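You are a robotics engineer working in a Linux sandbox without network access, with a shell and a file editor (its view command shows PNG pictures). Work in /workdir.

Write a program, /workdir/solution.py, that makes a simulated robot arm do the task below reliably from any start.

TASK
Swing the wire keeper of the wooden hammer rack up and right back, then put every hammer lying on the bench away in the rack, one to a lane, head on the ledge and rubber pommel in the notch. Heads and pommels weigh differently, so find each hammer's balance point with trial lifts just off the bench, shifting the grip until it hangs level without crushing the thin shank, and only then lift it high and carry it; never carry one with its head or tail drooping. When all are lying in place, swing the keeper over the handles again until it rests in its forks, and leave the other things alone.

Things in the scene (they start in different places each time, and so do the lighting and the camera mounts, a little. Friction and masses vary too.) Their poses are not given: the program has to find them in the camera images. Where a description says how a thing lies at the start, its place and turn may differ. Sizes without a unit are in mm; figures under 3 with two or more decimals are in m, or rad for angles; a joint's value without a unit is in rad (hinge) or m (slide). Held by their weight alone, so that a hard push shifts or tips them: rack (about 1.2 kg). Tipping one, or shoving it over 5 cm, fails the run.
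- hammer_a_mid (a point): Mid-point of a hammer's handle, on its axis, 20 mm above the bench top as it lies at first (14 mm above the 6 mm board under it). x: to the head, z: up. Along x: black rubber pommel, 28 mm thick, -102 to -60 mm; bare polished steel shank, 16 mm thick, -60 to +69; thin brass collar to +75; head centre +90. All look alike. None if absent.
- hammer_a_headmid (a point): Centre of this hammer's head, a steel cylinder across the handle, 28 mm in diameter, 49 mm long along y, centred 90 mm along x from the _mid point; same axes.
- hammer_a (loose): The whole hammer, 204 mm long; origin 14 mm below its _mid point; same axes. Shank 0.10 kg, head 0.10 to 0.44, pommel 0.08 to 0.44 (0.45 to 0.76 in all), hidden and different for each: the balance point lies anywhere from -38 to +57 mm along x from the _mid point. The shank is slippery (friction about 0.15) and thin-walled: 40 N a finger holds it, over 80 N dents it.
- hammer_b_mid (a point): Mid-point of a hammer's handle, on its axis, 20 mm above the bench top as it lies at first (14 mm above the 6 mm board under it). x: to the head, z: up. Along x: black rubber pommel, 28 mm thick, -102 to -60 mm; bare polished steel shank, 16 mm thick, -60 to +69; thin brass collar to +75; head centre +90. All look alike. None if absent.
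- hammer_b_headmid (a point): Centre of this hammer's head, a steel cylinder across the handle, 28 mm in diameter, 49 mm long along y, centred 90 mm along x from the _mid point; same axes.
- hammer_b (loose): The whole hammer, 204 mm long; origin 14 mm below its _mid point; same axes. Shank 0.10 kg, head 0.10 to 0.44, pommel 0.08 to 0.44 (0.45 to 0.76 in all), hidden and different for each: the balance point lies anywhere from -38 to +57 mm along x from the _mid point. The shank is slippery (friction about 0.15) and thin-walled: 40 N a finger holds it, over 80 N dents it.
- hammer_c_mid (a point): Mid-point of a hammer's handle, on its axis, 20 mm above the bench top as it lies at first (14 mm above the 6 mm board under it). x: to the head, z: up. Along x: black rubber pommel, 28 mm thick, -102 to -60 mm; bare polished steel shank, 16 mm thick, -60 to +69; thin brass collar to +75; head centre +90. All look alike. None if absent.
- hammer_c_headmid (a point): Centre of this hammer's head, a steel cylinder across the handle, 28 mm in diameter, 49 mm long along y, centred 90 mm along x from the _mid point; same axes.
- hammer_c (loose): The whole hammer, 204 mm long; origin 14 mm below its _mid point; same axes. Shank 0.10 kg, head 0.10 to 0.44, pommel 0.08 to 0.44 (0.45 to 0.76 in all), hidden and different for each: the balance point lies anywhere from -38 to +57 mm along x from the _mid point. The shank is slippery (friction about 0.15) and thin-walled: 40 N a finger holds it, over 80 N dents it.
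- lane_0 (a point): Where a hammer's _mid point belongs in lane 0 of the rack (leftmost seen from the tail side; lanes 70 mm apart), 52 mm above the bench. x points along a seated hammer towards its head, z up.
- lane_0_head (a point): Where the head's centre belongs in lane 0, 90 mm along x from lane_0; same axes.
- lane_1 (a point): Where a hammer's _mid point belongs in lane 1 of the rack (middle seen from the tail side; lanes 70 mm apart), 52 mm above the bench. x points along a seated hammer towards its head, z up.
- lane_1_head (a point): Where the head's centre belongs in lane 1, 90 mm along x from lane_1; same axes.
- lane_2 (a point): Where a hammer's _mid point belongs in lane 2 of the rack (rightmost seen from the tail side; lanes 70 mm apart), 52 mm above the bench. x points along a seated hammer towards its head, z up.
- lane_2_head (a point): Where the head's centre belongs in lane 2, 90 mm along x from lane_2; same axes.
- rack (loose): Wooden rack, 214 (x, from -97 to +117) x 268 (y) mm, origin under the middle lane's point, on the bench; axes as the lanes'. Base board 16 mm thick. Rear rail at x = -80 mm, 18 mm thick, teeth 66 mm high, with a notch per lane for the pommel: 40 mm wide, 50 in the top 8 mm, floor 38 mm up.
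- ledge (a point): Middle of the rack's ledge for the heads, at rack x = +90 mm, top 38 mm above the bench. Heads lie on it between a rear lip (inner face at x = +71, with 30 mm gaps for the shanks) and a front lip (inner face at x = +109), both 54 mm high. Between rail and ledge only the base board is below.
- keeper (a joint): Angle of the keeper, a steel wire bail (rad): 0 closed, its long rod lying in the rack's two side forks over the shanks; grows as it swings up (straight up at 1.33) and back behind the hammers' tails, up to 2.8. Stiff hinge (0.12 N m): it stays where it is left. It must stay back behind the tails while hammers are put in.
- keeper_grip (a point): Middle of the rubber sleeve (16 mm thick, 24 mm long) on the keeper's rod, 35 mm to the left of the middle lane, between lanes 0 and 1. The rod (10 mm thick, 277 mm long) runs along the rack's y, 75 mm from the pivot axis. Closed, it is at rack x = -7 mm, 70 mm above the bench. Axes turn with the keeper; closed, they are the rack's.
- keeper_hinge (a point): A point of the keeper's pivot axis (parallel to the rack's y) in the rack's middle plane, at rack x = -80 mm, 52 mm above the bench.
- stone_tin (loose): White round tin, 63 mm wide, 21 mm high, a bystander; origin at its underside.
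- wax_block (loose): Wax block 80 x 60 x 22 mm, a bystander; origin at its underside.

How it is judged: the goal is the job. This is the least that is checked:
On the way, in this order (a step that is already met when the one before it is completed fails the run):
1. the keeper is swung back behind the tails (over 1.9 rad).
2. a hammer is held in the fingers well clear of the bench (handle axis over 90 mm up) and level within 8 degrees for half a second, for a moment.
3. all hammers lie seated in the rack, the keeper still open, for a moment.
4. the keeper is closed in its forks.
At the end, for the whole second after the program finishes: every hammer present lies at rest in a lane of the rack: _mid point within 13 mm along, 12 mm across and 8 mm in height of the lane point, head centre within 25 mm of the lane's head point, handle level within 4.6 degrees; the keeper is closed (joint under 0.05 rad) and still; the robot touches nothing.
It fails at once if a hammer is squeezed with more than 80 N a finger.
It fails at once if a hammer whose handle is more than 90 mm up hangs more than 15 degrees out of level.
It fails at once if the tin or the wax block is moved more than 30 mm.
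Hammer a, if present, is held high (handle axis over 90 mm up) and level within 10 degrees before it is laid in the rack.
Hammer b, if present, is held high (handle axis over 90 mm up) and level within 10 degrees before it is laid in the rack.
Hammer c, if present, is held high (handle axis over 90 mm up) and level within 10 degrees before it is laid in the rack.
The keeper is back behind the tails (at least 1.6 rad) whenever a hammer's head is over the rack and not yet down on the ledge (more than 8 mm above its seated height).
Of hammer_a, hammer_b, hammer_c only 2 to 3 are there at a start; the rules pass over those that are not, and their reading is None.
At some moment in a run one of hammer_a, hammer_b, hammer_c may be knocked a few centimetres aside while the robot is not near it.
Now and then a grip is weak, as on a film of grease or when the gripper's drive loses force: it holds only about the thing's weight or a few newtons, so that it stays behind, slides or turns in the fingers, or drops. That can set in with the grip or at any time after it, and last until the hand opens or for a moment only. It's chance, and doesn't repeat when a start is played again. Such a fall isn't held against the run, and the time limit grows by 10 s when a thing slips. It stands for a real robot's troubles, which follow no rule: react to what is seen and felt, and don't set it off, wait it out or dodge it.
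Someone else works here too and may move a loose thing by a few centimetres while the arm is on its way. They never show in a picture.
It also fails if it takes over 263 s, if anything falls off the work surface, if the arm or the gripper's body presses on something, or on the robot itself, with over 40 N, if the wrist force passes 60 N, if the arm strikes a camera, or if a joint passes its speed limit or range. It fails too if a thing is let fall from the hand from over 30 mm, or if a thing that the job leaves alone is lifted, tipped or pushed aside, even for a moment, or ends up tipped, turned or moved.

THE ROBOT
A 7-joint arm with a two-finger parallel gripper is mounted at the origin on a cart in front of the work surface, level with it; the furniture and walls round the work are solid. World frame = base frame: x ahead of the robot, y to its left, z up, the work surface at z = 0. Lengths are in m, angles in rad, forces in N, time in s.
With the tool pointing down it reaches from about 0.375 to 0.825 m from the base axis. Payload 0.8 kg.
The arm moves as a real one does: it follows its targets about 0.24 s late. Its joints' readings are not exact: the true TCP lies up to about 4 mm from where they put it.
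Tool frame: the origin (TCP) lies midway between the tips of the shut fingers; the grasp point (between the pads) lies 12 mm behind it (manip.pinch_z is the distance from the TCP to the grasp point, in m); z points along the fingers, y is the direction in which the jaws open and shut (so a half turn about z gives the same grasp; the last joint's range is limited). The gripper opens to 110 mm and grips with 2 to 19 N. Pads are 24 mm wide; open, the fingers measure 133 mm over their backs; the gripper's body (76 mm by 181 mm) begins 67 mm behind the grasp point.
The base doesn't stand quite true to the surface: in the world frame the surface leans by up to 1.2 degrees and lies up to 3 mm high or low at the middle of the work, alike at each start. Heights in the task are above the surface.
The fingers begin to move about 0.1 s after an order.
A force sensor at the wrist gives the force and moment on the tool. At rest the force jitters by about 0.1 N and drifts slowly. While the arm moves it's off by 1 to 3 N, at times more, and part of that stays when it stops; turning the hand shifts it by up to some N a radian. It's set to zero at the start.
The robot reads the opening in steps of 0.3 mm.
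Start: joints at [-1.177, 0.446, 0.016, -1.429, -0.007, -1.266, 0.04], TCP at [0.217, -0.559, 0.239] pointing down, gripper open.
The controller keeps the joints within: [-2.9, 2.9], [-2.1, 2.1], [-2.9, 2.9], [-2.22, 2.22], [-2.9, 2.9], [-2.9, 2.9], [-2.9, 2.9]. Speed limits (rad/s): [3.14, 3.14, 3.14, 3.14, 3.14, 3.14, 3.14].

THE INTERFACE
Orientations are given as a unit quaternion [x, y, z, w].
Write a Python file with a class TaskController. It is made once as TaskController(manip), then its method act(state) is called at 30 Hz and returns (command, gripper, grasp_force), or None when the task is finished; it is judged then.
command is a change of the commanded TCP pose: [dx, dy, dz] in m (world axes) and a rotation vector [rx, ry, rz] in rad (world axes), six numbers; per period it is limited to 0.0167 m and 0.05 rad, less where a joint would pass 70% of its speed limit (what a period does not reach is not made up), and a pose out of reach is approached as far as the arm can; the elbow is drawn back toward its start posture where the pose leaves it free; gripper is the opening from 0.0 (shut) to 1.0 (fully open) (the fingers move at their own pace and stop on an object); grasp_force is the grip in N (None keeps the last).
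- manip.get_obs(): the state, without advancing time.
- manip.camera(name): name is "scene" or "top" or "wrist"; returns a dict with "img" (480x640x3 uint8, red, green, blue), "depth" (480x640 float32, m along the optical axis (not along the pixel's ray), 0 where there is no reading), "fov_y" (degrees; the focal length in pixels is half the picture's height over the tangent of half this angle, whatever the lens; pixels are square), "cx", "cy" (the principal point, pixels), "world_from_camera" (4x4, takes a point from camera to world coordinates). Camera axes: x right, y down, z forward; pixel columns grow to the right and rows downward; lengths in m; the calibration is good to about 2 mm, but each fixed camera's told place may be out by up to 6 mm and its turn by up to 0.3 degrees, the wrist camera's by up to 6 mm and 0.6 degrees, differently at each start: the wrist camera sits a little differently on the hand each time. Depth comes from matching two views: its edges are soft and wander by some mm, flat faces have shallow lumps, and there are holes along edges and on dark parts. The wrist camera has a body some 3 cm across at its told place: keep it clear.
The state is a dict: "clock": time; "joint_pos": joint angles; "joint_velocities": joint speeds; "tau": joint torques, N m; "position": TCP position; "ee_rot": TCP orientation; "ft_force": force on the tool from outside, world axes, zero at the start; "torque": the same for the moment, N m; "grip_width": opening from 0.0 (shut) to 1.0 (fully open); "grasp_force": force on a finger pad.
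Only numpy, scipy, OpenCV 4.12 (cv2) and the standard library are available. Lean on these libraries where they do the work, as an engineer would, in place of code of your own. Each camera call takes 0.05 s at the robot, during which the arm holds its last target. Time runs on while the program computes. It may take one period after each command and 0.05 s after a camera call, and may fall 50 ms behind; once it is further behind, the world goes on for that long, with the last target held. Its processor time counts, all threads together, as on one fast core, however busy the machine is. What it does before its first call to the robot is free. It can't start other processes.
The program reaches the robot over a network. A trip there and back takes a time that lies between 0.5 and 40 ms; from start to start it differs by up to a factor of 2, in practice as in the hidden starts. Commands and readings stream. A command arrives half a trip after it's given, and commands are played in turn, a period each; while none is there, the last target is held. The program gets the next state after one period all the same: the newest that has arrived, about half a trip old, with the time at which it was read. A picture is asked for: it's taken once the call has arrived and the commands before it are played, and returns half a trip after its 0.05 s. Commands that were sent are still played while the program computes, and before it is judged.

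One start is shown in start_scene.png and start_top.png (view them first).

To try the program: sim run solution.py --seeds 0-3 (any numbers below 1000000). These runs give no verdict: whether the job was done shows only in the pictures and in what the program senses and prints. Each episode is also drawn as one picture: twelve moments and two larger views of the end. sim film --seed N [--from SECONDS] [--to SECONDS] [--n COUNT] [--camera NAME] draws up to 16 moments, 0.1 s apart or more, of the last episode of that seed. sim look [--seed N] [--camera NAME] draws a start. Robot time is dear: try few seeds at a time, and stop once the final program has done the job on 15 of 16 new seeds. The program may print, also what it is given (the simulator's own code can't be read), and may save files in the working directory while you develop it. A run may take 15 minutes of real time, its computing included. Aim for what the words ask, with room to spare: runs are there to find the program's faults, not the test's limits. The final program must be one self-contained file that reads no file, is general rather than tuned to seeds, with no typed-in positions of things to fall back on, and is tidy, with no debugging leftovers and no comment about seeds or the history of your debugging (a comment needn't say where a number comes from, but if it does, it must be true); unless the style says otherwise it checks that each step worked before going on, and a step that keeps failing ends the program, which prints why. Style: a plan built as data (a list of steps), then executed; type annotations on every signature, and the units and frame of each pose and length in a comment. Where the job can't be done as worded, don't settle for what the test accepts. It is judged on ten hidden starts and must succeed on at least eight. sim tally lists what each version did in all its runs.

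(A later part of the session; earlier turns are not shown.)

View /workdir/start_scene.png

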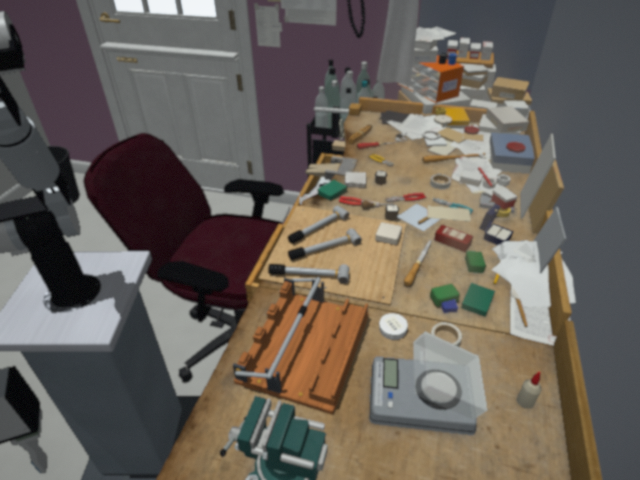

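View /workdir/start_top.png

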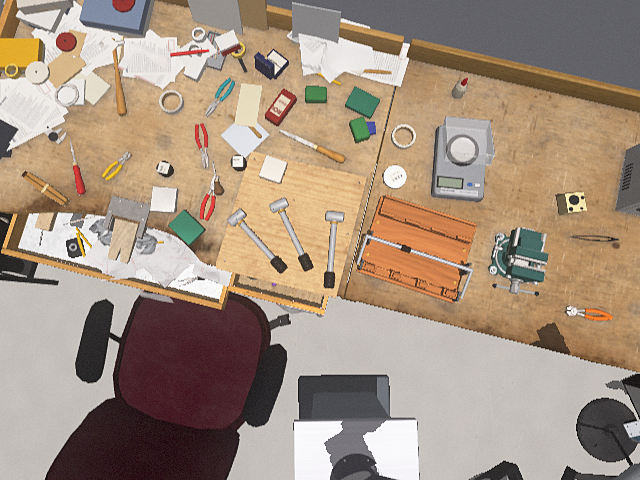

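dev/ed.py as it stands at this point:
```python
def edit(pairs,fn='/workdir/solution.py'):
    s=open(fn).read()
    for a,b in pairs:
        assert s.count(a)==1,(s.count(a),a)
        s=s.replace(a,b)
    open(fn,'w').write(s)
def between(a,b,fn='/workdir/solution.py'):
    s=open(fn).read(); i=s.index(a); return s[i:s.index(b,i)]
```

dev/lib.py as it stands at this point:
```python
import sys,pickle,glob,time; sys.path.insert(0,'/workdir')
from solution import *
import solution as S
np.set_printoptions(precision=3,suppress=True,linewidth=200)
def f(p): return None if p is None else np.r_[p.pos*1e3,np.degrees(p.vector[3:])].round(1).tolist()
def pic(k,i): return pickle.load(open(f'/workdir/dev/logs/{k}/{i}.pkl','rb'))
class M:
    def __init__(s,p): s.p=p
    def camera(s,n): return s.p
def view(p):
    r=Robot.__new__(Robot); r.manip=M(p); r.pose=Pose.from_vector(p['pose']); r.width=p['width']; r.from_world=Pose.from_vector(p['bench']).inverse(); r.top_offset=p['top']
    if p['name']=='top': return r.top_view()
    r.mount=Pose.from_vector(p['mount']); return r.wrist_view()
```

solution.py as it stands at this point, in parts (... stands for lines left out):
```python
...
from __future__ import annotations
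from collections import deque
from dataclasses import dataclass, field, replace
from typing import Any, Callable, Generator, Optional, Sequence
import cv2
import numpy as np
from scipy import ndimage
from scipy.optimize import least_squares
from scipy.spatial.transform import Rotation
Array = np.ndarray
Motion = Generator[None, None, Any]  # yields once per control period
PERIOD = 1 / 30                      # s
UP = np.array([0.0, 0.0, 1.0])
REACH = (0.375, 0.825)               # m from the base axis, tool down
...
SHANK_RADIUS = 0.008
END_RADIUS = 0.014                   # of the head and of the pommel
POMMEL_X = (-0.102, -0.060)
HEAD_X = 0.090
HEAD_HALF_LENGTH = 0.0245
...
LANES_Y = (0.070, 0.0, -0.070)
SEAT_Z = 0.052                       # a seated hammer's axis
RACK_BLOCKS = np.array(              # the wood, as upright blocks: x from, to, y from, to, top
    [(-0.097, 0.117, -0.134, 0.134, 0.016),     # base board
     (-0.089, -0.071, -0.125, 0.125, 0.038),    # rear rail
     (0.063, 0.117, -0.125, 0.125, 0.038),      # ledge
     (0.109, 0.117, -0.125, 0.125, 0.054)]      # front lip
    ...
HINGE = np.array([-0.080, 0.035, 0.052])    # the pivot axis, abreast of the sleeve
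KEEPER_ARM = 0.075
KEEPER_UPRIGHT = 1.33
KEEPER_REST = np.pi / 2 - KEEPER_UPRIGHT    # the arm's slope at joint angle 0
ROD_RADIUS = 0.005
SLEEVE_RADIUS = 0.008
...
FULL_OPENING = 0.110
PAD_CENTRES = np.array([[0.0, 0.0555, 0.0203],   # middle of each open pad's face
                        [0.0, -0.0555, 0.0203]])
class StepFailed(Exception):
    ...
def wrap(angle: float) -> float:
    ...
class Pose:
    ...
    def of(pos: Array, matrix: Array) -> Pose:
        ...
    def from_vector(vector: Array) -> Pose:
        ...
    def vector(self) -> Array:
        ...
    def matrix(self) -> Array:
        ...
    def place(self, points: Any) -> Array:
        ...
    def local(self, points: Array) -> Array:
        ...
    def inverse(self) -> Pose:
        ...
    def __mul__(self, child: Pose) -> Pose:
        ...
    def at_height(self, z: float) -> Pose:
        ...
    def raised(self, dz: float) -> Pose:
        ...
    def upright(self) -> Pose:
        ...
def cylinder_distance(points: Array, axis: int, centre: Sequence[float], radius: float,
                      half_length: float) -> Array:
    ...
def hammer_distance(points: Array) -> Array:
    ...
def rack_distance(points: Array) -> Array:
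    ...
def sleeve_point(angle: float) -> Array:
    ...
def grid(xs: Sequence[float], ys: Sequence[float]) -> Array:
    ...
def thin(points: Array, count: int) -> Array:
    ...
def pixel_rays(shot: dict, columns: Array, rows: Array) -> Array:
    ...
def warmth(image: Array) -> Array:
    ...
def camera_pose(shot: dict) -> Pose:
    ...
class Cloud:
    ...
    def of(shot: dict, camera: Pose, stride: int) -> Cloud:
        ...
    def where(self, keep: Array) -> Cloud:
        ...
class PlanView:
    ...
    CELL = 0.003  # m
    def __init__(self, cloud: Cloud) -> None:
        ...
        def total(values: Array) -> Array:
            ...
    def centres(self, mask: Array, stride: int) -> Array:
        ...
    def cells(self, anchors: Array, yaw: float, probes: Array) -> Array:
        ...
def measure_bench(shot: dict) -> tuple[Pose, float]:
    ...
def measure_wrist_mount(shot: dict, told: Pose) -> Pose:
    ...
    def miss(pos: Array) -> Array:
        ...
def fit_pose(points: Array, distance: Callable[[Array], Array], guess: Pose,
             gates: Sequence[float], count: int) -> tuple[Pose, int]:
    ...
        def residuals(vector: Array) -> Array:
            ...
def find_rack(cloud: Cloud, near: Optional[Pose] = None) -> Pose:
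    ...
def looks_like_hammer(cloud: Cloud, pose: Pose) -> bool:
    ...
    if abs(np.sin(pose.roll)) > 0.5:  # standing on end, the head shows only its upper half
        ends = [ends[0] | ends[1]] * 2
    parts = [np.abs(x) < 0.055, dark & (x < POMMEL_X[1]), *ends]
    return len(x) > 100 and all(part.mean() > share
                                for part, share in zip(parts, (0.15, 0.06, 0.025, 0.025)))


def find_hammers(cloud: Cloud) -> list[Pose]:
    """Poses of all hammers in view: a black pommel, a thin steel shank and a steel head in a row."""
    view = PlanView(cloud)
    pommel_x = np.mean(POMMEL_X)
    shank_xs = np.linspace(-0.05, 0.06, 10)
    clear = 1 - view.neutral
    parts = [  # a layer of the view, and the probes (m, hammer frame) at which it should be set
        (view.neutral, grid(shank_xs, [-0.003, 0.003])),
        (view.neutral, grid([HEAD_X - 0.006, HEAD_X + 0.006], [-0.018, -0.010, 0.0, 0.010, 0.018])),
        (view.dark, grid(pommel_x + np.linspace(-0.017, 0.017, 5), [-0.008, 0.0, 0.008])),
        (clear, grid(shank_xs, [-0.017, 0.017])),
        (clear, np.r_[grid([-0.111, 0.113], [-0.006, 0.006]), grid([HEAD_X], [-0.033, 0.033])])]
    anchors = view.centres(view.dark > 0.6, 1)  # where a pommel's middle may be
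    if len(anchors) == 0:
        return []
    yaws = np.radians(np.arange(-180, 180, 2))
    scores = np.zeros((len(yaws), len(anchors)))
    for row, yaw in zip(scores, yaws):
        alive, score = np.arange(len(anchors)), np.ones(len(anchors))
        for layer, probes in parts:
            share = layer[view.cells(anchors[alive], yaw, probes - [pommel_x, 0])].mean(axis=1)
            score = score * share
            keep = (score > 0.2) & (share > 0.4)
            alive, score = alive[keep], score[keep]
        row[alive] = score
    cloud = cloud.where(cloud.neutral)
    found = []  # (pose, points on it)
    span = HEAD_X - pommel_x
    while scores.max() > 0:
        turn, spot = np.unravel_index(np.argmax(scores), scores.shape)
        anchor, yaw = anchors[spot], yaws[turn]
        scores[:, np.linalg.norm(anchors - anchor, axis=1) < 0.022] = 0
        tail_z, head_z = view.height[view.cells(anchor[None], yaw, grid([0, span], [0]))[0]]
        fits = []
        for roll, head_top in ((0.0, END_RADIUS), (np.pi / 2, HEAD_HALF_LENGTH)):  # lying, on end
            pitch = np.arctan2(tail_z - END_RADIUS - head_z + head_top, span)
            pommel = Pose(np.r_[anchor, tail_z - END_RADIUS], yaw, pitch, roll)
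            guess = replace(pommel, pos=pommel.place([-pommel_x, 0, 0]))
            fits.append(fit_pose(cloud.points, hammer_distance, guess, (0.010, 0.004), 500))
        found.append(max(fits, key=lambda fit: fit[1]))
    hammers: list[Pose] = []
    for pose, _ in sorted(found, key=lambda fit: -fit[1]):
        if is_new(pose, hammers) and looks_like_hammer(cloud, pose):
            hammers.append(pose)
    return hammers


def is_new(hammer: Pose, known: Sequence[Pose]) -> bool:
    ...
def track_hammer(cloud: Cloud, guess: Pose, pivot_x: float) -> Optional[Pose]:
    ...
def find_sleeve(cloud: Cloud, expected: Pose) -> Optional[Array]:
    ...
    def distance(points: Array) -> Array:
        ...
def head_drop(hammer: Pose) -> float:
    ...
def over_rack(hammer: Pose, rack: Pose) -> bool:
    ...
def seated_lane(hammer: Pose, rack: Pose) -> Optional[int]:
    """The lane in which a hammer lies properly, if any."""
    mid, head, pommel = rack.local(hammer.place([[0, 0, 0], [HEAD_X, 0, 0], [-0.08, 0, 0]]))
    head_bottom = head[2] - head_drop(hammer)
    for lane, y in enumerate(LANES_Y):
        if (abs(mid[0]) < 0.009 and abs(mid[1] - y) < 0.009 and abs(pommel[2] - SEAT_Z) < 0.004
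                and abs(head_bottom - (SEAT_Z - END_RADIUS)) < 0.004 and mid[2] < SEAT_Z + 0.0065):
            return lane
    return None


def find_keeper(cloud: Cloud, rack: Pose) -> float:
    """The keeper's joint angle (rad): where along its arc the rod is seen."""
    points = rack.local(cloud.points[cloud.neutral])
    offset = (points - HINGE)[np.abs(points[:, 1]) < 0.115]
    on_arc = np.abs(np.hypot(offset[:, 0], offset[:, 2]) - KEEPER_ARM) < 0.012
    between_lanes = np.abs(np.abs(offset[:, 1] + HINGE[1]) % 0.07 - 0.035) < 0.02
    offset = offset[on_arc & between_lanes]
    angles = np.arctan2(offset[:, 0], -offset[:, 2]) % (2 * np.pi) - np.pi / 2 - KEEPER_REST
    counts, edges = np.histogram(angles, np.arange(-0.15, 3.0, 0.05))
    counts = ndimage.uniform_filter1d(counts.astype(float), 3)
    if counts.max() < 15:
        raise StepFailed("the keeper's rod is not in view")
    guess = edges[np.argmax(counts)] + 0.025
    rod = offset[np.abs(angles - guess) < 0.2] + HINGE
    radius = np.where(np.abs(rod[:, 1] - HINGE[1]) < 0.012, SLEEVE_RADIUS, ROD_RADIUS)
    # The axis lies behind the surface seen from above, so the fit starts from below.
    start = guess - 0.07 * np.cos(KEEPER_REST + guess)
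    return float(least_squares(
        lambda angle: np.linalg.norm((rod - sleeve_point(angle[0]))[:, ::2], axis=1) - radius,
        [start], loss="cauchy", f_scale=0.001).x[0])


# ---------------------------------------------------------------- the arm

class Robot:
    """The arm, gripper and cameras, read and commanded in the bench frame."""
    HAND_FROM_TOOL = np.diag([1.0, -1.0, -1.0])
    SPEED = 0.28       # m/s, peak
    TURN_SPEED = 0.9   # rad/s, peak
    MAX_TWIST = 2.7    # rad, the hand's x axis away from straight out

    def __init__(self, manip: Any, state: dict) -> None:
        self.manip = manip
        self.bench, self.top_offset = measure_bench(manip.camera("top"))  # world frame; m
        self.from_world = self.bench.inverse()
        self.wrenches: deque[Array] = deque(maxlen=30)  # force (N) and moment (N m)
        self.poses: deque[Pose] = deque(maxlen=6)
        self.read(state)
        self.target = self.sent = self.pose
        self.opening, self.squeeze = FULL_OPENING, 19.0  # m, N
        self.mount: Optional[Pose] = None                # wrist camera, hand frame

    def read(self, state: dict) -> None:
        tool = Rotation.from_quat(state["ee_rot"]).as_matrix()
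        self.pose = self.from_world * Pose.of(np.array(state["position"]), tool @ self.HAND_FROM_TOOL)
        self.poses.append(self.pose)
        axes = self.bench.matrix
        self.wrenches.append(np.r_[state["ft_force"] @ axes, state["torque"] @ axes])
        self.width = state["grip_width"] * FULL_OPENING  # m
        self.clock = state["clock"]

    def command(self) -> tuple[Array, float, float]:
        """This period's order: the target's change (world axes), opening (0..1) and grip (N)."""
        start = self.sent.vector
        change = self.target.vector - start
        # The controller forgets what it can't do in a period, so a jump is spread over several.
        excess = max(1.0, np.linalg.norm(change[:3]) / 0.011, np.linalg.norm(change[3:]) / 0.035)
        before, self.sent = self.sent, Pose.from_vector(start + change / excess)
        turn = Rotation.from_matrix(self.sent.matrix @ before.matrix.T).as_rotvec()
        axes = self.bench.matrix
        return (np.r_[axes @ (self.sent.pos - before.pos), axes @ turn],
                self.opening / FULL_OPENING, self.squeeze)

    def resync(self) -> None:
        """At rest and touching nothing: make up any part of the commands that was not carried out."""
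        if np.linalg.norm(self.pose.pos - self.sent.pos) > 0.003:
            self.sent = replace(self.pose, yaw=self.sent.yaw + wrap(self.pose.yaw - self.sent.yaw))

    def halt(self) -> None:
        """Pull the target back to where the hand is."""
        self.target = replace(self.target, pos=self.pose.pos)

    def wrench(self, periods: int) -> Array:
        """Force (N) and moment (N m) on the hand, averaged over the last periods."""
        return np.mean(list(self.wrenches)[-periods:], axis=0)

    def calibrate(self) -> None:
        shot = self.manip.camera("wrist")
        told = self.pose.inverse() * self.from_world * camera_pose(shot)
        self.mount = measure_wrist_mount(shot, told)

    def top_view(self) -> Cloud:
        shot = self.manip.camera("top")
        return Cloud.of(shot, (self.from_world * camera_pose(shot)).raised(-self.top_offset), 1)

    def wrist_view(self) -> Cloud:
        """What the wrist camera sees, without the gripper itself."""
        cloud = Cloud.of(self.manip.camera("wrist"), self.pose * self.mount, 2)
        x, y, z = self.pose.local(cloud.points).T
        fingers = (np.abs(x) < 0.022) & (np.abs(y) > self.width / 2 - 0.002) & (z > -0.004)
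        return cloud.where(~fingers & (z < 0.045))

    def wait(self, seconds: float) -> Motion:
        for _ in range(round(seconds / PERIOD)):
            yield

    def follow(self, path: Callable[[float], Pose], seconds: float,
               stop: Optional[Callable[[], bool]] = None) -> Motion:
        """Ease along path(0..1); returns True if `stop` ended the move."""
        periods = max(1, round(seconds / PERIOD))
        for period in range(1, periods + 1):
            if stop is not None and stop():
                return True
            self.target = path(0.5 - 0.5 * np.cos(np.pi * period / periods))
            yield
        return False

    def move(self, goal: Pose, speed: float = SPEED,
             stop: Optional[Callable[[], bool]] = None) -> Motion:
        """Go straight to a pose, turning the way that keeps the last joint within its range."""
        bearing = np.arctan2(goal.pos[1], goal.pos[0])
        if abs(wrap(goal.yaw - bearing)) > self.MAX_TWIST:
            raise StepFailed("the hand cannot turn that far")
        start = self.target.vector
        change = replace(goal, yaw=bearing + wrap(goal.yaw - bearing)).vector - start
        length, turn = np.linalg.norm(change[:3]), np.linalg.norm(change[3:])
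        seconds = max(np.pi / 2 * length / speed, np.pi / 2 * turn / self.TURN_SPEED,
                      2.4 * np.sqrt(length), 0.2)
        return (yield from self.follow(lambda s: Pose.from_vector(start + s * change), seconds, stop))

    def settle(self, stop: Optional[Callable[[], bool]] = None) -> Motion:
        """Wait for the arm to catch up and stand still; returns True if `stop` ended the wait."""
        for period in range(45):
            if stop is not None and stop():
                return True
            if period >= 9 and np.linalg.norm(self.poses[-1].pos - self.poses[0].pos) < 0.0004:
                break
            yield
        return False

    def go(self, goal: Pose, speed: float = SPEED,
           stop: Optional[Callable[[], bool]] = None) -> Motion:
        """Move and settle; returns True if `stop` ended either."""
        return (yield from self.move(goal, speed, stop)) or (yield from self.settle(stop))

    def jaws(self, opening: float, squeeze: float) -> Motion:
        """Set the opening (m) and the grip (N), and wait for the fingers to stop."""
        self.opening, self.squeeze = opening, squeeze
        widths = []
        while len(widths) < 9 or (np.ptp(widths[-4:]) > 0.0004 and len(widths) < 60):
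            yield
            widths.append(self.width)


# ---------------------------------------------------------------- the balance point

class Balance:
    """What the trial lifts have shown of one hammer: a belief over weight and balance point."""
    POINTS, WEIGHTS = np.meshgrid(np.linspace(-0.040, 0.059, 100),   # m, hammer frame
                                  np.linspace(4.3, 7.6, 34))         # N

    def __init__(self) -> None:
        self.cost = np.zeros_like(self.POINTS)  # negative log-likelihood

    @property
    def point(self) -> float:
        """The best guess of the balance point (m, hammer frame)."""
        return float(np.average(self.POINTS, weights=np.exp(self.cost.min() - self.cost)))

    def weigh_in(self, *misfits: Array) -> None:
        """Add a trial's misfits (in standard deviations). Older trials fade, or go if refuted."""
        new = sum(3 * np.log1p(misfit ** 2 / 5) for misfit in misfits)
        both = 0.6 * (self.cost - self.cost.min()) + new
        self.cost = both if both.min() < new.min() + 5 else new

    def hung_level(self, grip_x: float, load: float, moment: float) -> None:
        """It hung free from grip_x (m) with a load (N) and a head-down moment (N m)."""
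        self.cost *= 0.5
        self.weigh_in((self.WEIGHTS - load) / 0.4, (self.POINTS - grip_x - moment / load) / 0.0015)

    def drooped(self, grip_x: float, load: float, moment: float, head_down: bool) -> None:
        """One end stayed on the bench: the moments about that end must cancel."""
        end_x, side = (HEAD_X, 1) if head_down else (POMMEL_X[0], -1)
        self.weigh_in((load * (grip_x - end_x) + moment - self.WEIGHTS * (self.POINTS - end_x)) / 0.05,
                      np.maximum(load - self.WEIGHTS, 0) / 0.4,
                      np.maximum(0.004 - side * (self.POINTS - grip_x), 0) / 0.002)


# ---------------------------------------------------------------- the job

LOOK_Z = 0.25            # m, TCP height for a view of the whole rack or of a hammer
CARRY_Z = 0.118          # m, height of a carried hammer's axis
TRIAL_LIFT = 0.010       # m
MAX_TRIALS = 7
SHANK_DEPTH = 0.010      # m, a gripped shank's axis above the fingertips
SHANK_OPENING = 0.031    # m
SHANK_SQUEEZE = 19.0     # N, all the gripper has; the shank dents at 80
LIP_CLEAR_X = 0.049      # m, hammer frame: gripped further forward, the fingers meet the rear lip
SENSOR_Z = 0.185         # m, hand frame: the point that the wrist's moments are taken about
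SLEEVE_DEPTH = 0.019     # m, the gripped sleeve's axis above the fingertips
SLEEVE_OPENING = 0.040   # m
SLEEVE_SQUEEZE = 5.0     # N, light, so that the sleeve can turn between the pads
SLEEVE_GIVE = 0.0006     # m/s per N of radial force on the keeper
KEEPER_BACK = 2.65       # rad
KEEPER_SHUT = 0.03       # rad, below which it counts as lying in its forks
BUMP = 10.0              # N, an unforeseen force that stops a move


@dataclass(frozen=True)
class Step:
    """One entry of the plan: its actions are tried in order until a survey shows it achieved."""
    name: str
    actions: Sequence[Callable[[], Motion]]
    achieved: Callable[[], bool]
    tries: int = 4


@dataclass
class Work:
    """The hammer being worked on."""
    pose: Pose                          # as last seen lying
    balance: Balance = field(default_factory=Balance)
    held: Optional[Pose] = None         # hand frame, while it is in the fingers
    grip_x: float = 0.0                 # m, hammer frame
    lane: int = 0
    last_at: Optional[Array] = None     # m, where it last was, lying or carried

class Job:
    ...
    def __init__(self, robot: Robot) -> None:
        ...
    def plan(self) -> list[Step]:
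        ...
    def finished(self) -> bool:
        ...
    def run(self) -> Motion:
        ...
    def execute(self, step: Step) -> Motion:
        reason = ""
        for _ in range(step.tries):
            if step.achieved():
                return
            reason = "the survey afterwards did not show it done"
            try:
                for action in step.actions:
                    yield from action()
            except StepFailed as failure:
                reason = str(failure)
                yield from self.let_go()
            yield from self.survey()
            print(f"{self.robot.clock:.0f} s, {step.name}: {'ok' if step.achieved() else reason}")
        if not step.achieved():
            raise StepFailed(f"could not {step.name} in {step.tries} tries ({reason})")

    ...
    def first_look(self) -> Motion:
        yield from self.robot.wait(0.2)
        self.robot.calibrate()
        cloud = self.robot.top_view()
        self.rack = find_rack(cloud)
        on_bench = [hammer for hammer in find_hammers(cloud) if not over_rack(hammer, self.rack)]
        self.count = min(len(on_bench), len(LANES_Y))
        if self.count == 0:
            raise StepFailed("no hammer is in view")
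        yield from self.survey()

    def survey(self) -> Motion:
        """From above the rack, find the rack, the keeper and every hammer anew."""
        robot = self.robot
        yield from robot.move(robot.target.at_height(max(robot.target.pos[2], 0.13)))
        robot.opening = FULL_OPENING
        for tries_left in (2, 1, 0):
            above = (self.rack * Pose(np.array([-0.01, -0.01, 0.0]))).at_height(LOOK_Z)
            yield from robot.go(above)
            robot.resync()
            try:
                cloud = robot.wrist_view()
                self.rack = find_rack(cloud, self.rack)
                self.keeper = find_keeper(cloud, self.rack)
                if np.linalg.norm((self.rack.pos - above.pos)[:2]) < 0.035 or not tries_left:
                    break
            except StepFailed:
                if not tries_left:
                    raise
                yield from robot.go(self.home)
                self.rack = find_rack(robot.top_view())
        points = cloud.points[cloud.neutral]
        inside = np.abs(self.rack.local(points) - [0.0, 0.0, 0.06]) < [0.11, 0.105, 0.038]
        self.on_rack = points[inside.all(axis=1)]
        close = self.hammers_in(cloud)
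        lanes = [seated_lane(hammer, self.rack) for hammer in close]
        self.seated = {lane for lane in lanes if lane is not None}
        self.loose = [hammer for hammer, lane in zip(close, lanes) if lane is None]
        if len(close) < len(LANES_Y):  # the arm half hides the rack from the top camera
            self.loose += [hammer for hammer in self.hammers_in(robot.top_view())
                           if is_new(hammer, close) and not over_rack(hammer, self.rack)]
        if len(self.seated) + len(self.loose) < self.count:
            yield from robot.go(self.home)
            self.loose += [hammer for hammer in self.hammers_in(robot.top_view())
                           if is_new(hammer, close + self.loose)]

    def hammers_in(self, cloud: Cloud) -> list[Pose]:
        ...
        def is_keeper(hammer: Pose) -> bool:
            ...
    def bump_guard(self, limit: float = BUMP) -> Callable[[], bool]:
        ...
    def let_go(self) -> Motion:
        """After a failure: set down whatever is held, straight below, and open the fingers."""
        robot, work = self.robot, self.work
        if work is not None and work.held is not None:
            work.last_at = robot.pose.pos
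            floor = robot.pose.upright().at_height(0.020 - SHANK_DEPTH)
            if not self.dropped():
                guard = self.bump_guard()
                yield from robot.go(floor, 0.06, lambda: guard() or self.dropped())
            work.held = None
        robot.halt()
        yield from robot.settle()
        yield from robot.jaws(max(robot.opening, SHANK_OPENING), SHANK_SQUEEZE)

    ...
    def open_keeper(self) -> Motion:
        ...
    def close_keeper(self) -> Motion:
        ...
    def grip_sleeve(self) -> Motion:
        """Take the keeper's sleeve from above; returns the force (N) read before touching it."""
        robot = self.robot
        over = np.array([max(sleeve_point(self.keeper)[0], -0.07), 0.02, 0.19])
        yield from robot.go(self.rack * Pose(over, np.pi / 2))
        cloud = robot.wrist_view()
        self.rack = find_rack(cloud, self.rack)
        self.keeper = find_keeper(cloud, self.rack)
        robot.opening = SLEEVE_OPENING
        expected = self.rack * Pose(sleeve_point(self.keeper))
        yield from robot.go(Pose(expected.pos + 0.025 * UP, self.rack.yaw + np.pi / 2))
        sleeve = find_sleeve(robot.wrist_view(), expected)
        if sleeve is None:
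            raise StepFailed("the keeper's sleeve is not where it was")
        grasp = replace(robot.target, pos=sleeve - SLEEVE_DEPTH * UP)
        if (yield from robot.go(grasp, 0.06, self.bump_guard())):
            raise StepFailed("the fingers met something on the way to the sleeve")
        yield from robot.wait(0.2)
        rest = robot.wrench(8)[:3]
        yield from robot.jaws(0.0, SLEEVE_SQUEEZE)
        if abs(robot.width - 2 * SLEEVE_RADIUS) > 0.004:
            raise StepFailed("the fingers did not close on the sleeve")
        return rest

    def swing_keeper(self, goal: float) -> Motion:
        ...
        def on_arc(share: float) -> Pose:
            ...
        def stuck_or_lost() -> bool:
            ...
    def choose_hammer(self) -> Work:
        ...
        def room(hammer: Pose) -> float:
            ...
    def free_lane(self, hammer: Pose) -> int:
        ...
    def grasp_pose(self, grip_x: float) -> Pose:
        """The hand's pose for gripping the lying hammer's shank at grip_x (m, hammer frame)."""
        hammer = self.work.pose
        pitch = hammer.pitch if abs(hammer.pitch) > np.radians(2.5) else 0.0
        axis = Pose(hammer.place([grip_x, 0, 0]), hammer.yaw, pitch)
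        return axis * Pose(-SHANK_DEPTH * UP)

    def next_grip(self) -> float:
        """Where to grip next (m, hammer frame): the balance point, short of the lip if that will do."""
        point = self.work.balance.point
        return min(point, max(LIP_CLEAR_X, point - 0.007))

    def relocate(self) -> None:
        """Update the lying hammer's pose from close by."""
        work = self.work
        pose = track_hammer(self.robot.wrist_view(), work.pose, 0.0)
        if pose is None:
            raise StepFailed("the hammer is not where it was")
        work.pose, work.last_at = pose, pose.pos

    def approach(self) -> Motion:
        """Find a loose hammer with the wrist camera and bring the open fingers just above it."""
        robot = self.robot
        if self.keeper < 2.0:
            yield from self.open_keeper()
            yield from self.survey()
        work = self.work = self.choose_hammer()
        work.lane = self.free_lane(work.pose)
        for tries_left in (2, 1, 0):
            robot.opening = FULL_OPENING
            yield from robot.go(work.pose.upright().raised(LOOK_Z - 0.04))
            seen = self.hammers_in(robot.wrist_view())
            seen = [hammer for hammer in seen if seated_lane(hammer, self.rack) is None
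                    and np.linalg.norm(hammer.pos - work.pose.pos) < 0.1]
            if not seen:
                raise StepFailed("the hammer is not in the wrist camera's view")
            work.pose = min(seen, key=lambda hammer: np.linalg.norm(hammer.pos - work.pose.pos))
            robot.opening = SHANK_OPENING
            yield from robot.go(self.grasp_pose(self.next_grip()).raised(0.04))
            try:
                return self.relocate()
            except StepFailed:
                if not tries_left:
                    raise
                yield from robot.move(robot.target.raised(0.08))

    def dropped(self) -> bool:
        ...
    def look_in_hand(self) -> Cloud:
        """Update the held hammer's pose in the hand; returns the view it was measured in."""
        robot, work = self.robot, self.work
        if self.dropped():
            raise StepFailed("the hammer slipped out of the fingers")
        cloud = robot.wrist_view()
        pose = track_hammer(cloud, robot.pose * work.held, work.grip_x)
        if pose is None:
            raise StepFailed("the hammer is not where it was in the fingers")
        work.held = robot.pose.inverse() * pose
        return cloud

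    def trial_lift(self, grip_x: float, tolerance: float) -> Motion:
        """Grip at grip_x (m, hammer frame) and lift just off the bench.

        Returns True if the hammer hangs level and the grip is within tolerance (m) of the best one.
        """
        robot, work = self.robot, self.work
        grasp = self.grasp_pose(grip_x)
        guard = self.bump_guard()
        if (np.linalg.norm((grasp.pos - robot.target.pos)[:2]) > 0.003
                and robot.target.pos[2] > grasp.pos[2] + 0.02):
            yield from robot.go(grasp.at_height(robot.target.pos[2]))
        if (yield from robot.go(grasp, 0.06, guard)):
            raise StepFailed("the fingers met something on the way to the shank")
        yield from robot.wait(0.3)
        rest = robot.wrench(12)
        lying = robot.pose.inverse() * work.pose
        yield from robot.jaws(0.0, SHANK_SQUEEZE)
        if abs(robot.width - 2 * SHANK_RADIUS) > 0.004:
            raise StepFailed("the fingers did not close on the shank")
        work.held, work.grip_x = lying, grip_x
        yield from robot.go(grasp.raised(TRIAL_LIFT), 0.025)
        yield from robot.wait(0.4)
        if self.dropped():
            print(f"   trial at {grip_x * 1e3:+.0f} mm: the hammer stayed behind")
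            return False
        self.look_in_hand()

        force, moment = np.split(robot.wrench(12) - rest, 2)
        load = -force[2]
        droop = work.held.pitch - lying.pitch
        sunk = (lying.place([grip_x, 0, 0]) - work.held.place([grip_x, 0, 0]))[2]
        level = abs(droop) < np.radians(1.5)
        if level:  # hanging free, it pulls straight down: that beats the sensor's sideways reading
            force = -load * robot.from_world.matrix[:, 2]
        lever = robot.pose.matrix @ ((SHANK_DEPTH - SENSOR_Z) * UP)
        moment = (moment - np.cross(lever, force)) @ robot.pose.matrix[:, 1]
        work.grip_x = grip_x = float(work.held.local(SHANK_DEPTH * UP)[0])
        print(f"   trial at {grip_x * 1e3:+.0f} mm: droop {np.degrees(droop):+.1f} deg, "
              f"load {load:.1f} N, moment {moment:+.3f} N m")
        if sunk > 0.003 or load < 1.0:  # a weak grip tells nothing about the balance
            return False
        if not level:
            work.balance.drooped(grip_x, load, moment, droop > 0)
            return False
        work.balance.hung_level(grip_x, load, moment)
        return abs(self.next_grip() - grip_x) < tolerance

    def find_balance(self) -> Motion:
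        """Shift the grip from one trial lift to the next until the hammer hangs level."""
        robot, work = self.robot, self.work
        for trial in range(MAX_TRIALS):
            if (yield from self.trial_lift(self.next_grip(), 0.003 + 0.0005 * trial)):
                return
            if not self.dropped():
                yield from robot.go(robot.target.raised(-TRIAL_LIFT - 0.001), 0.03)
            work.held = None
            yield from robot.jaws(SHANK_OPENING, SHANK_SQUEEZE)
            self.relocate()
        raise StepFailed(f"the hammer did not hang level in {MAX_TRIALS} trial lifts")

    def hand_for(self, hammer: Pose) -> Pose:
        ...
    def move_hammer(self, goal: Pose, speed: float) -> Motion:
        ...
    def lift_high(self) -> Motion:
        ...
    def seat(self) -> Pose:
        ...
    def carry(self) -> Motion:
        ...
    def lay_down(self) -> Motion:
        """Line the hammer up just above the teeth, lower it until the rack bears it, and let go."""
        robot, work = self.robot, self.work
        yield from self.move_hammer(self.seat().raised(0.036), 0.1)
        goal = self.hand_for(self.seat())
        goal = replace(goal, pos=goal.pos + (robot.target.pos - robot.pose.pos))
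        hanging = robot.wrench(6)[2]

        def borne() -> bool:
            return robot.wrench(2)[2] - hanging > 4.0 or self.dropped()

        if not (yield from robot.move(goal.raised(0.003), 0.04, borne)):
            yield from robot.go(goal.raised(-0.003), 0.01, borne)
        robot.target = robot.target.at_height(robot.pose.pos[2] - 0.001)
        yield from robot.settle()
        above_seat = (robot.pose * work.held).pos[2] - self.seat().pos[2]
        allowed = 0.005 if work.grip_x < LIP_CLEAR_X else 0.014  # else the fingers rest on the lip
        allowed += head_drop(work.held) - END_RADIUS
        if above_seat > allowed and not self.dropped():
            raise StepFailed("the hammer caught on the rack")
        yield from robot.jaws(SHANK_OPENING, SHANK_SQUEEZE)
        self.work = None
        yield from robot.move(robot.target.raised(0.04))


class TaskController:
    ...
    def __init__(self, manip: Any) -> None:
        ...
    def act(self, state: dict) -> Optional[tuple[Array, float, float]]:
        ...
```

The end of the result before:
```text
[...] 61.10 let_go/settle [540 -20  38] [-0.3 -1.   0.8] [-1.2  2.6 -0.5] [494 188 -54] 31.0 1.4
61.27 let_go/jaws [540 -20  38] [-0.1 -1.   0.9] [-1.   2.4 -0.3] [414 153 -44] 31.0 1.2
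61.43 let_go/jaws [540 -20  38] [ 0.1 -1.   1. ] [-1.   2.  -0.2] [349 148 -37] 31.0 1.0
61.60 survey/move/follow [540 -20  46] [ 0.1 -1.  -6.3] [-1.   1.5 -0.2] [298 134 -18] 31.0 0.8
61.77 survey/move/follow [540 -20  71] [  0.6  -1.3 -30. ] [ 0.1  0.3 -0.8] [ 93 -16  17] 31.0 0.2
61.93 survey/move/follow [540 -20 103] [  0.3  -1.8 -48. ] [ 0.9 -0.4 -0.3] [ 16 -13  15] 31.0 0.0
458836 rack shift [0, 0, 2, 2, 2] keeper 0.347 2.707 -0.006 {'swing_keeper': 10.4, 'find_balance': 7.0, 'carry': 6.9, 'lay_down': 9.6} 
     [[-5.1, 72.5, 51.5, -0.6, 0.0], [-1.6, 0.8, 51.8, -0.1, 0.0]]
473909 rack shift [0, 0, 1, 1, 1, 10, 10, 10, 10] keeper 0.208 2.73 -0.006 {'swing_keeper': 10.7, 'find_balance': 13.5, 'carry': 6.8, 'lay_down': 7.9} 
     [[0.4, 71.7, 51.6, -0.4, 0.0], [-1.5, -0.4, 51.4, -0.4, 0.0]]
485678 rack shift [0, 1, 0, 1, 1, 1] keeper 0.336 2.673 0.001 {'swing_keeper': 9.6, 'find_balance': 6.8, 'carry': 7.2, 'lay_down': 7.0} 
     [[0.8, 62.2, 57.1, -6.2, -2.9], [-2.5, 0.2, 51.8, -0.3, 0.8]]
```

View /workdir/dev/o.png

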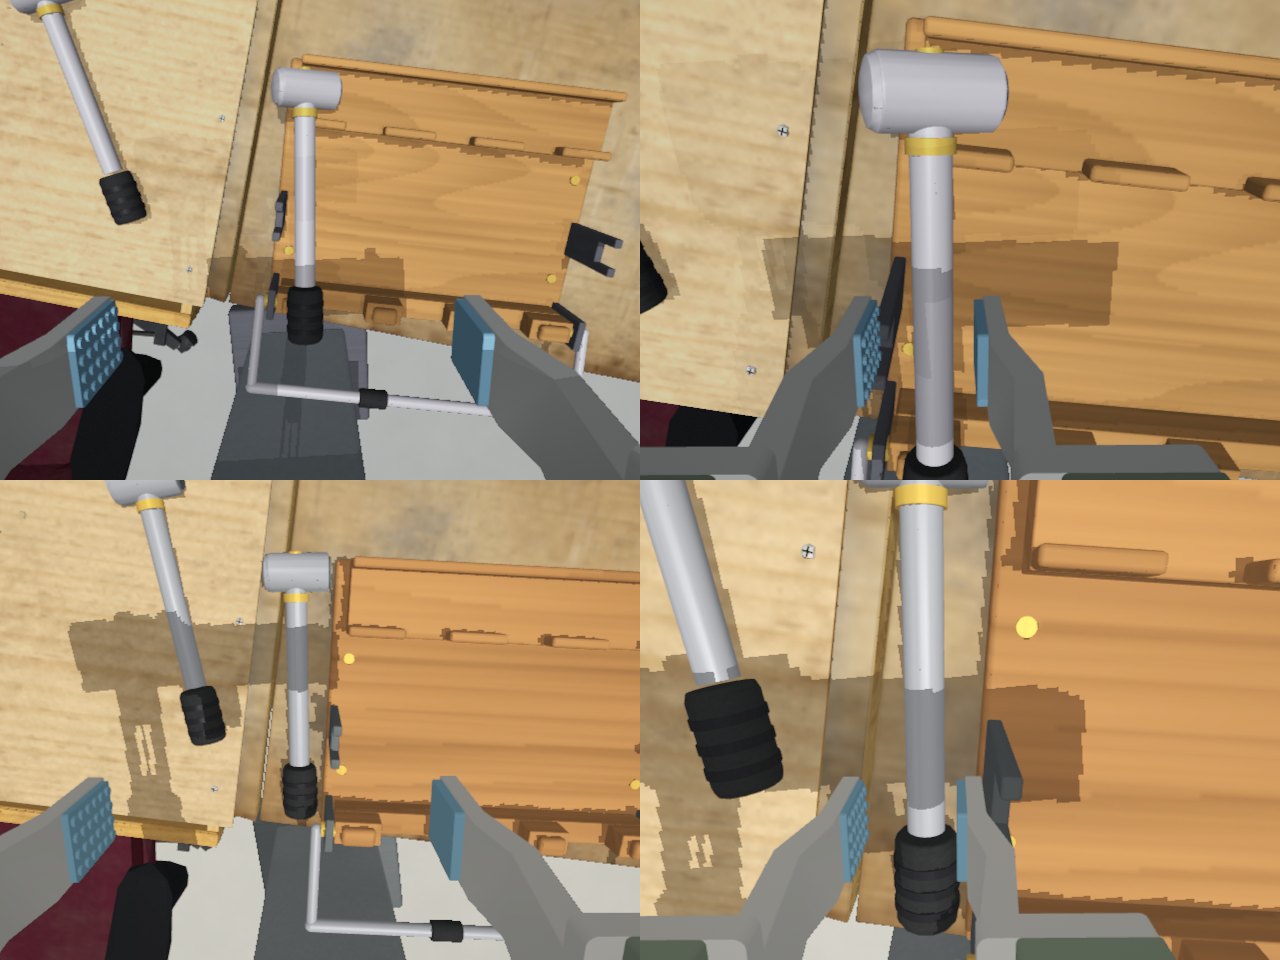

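```bash
cd /workdir/dev; python3 - <<'E'
from ed import *
edit([
("""abs(mid[1] - y) < 0.009 and abs(pommel[2] - SEAT_Z) < 0.004
                and abs(head_bottom - (SEAT_Z - END_RADIUS)) < 0.004 and mid[2] < SEAT_Z + 0.0065):""",
"""max(abs(mid[1] - y), abs(head[1] - y)) < 0.010
                and abs(pommel[2] - SEAT_Z) < 0.004 and abs(head_bottom - ledge_top) < 0.004
                and mid[2] < SEAT_Z + 0.0065):"""),
("    head_bottom = head[2] - head_drop(hammer)\n","    head_bottom, ledge_top = head[2] - head_drop(hammer), SEAT_Z - END_RADIUS\n"),
("SHANK_OPENING = 0.031 ","SHANK_OPENING = 0.029 "),
("LIP_CLEAR_X = 0.049 ","GRIP_RANGE = (-0.044, 0.052)  # m, hammer frame: where the pads fit on the bare shank\nLIP_CLEAR_X = 0.049 "),
("    lane: int = 0\n","    lane: int = 0\n    around: Optional[Array] = None      # m, points of everything else near it\n"),
("""            yield from self.survey()
            print(f"{self.robot""","""            yield from self.survey()
            if step.achieved():
                self.work = None
            print(f"{self.robot"""),
(between("    def next_grip(","    def relocate"),'''    def in_the_way(self, *grips: float) -> Array:
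        """Points (m, hammer frame) that the open fingers would meet at or between grips (m)."""
        points = replace(self.work.pose, roll=0.0).local(self.work.around)
        x, y, z = points.T
        above_tips = z + SHANK_DEPTH
        backs = SHANK_OPENING / 2 + 0.010 + 0.3 * np.minimum(above_tips, 0.03)  # the fingers taper
        points = points[(x > min(grips) - 0.013) & (x < max(grips) + 0.013)
                        & (np.abs(y) < backs) & (above_tips > 0.003)]
        return points if len(points) > 12 else points[:0]

    def grip_with_room(self, wanted: float, within: float) -> Optional[float]:
        """The grip (m, hammer frame) with room for the fingers that is nearest to the wanted one."""
        for shift in sorted(0.003 * np.arange(-33, 34), key=abs):
            grip_x = wanted + shift
            if (abs(shift) <= within and GRIP_RANGE[0] <= grip_x <= GRIP_RANGE[1]
                    and len(self.in_the_way(grip_x)) == 0):
                return grip_x
        return None

    def next_grip(self) -> float:
        """Where to grip next (m, hammer frame): the balance point, short of the lip if that will do."""
        point = self.work.balance.point
        wanted = min(point, max(LIP_CLEAR_X, point - 0.007))
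        roomy = self.grip_with_room(wanted, 0.004)
        return wanted if roomy is None else roomy

'''),
("            seen = self.hammers_in(robot.wrist_view())\n            seen = [hammer for hammer in seen if seated_lane(hammer, self.rack) is None\n","            cloud = robot.wrist_view()\n            seen = [hammer for hammer in self.hammers_in(cloud) if seated_lane(hammer, self.rack) is None\n"),
(between("            robot.opening = SHANK_OPENING\n","            try:\n                return self.relocate"),'''            points = cloud.points[np.linalg.norm(cloud.points - work.pose.pos, axis=1) < 0.15]
            work.around = points[hammer_distance(work.pose.local(points)) > 0.007]
            grip_x = self.grip_with_room(self.next_grip(), 0.1)
            if grip_x is None:
                raise StepFailed("there is no room for the fingers anywhere along the shank")
            work.grip_x, robot.opening = grip_x, SHANK_OPENING
            hover = self.grasp_pose(grip_x).raised(0.04)
            if (yield from robot.go(hover, stop=self.bump_guard())):
                raise StepFailed("the hand met something on the way to the hammer")
'''),
(between("    def trial_lift(","        yield from robot.go(grasp.raised(TRIAL_LIFT)"),'''    def grip_shank(self, grip_x: float) -> Motion:
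        """Close on the shank at grip_x (m, hammer frame); returns the wrench read just before."""
        robot, work = self.robot, self.work
        grasp = self.grasp_pose(grip_x)
        guard = self.bump_guard()
        way = [grasp]
        if (np.linalg.norm((grasp.pos - robot.target.pos)[:2]) > 0.003
                and robot.target.pos[2] > grasp.pos[2] + 0.02):  # line up before going down
            way.insert(0, grasp.at_height(robot.target.pos[2]))
        for pose in way:
            if (yield from robot.go(pose, 0.05, guard)):
                raise StepFailed("the fingers met something on the way to the shank")
        yield from robot.wait(0.3)
        rest, lying = robot.wrench(12), robot.pose.inverse() * work.pose
        yield from robot.jaws(0.0, SHANK_SQUEEZE)
        if abs(robot.width - 2 * SHANK_RADIUS) > 0.004:
            raise StepFailed("the fingers did not close on the shank")
        work.held, work.grip_x = lying, grip_x
        return rest

    def set_back(self) -> Motion:
        """Lower the hammer after a small lift, open the fingers and see how it lies."""
        robot = self.robot
        if not self.dropped():
            yield from robot.go(robot.target.raised(-TRIAL_LIFT - 0.001), 0.03, self.bump_guard(15.0))
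        self.work.held = None
        yield from robot.jaws(SHANK_OPENING, SHANK_SQUEEZE)
        self.relocate()

    def pull_clear(self, obstacle: Array) -> Motion:
        """Draw the hammer sideways, away from points (m, hammer frame) that block a grip."""
        robot, work = self.robot, self.work
        print("   no room for the fingers: drawing the hammer aside")
        yield from self.grip_shank(work.grip_x)
        yield from robot.go(robot.target.raised(TRIAL_LIFT), 0.025)
        aside = Pose(np.array([0.0, -0.025 * np.sign(obstacle[:, 1].mean()), 0.0]))
        if (yield from robot.go(robot.target * aside, 0.03, self.bump_guard())):
            robot.halt()
        work.pose = (robot.pose * work.held).raised(-TRIAL_LIFT)
        yield from self.set_back()

    def trial_lift(self, grip_x: float, tolerance: float) -> Motion:
        """Grip at grip_x (m, hammer frame) and lift just off the bench.

        Returns True if the hammer hangs level and the grip is within tolerance (m) of the best one.
        """
        robot, work = self.robot, self.work
        rest = yield from self.grip_shank(grip_x)
        lying = work.held
'''),
("robot.go(grasp.raised(TRIAL_LIFT)","robot.go(robot.target.raised(TRIAL_LIFT)"),
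("        if sunk > 0.003 or load < 1.0:  # a weak grip tells nothing about the balance","        if sunk > 0.003 or not (3.5 if level else 1.0) < load < 8.5:  # it slid, or a finger touched"),
(between("        robot, work = self.robot, self.work\n        for trial in","        raise StepFailed(f\"the hammer did not hang"),'''        for trial in range(MAX_TRIALS):
            grip_x = self.next_grip()
            obstacle = self.in_the_way(self.work.grip_x, grip_x)
            if len(obstacle):
                yield from self.pull_clear(obstacle)
            elif (yield from self.trial_lift(grip_x, 0.003 + 0.0005 * trial)):
                return
            else:
                yield from self.set_back()
'''),
("        self.work = None\n        yield from robot.move(robot.target.raised(0.04))","        work.held, work.last_at = None, robot.pose.pos\n        yield from robot.move(robot.target.raised(0.04))"),
])
E
cat > room.py <<'E'
from lib import *
import re
for d in sorted(glob.glob('logs/*/')):
    k=d.split('/')[1]; ev=open(d+'ev.txt').read().splitlines(); n=0
    for a,b in zip(ev,ev[1:]):
        if 'find_hammers' in a and 'relocate' in b and 'None' not in b and n<4:
            n+=1; i=re.search(r'pic (\d+)',a)[1]; c=view(pic(k,i)); p=np.array(eval(b.split(' pic ')[1].split(' ',1)[1])[0][:3])/1e3
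            h=min(find_hammers(c),key=lambda h:np.linalg.norm(h.pos-p))
            j=Job.__new__(Job); j.work=Work(h); P=c.points[np.linalg.norm(c.points-h.pos,axis=1)<.15]; j.work.around=P[hammer_distance(h.local(P))>.007]
            print(k,i,f(h)[:3],[len(j.in_the_way(x/1e3)) for x in range(-44,53,8)])
E
python3 room.py
```

```text
458836 9 [604.6, 246.2, 21.3] [0, 0, 0, 0, 0, 0, 0, 0, 0, 0, 0, 0, 0]
458836 17 [590.4, 126.0, 21.9] [0, 0, 0, 0, 0, 0, 0, 0, 0, 0, 0, 0, 0]
460053 9 [613.3, 304.6, 18.1] [0, 0, 0, 0, 0, 0, 0, 0, 0, 0, 0, 0, 0]
460053 17 [602.9, 1.6, 18.8] [0, 0, 0, 0, 0, 0, 0, 0, 0, 0, 0, 0, 0]
460053 25 [600.9, 126.2, 21.4] [0, 0, 0, 0, 0, 0, 0, 0, 0, 0, 0, 0, 0]
461261 9 [620.2, 251.9, 22.7] [0, 0, 0, 0, 0, 0, 0, 0, 0, 0, 0, 0, 0]
461261 21 [630.0, 162.3, 23.0] [0, 0, 0, 0, 0, 0, 0, 0, 0, 0, 0, 0, 0]
461261 32 [595.2, 82.7, 23.3] [0, 0, 0, 0, 0, 0, 0, 0, 0, 0, 0, 0, 0]
469050 9 [596.7, 230.6, 20.2] [0, 0, 0, 0, 0, 0, 0, 0, 0, 0, 0, 0, 0]
469050 17 [556.9, -56.8, 70.7] [0, 0, 19, 21, 26, 30, 28, 26, 0, 0, 0, 0, 0]
469050 21 [552.2, -56.5, 70.7] [0, 0, 20, 22, 28, 34, 28, 26, 0, 0, 0, 0, 0]
469050 25 [547.9, -56.2, 70.6] [0, 0, 19, 19, 23, 36, 31, 29, 0, 0, 0, 0, 0]
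470945 9 [591.8, 227.6, 21.2] [0, 0, 0, 0, 0, 0, 0, 0, 0, 0, 0, 0, 0]
470945 22 [599.3, 94.8, 22.1] [0, 0, 0, 0, 0, 0, 0, 0, 0, 0, 0, 0, 0]
470945 28 [601.1, 94.7, 22.0] [0, 0, 0, 0, 0, 0, 0, 0, 0, 0, 0, 0, 0]
473909 9 [616.5, 180.0, 20.8] [0, 0, 0, 0, 0, 0, 0, 0, 0, 0, 0, 0, 0]
473909 19 [570.1, -25.3, 16.4] [95, 130, 148, 175, 137, 120, 73, 41, 36, 22, 15, 0, 0]
473909 23 [570.2, -25.3, 16.4] [113, 129, 144, 154, 125, 108, 32, 23, 18, 0, 0, 0, 0]
473909 27 [570.0, -25.2, 16.4] [105, 125, 145, 157, 121, 101, 24, 16, 0, 0, 0, 0, 0]
484391 9 [610.3, 74.5, 22.2] [0, 0, 0, 0, 0, 0, 0, 0, 0, 0, 0, 0, 0]
484391 19 [602.5, 252.6, 20.8] [0, 0, 0, 0, 0, 0, 0, 0, 0, 0, 0, 0, 0]
484391 29 [614.3, 185.7, 21.2] [0, 0, 0, 0, 0, 0, 0, 0, 0, 0, 0, 0, 0]
485678 12 [596.6, 169.3, 20.1] [0, 0, 0, 0, 0, 0, 0, 0, 0, 0, 0, 0, 0]
485678 22 [555.7, 48.0, 20.9] [0, 0, 0, 0, 0, 0, 0, 0, 0, 0, 0, 0, 0]
486145 9 [612.8, 246.1, 23.0] [0, 0, 0, 0, 0, 0, 0, 0, 0, 0, 0, 0, 0]
486145 19 [573.6, 158.9, 22.9] [0, 0, 0, 0, 0, 0, 0, 0, 0, 0, 0, 0, 0]
486548 9 [605.5, 248.4, 21.9] [0, 0, 0, 0, 0, 0, 0, 0, 0, 0, 0, 0, 0]
486548 19 [596.8, 178.8, 22.3] [0, 0, 0, 0, 0, 0, 0, 0, 0, 0, 0, 0, 0]
```

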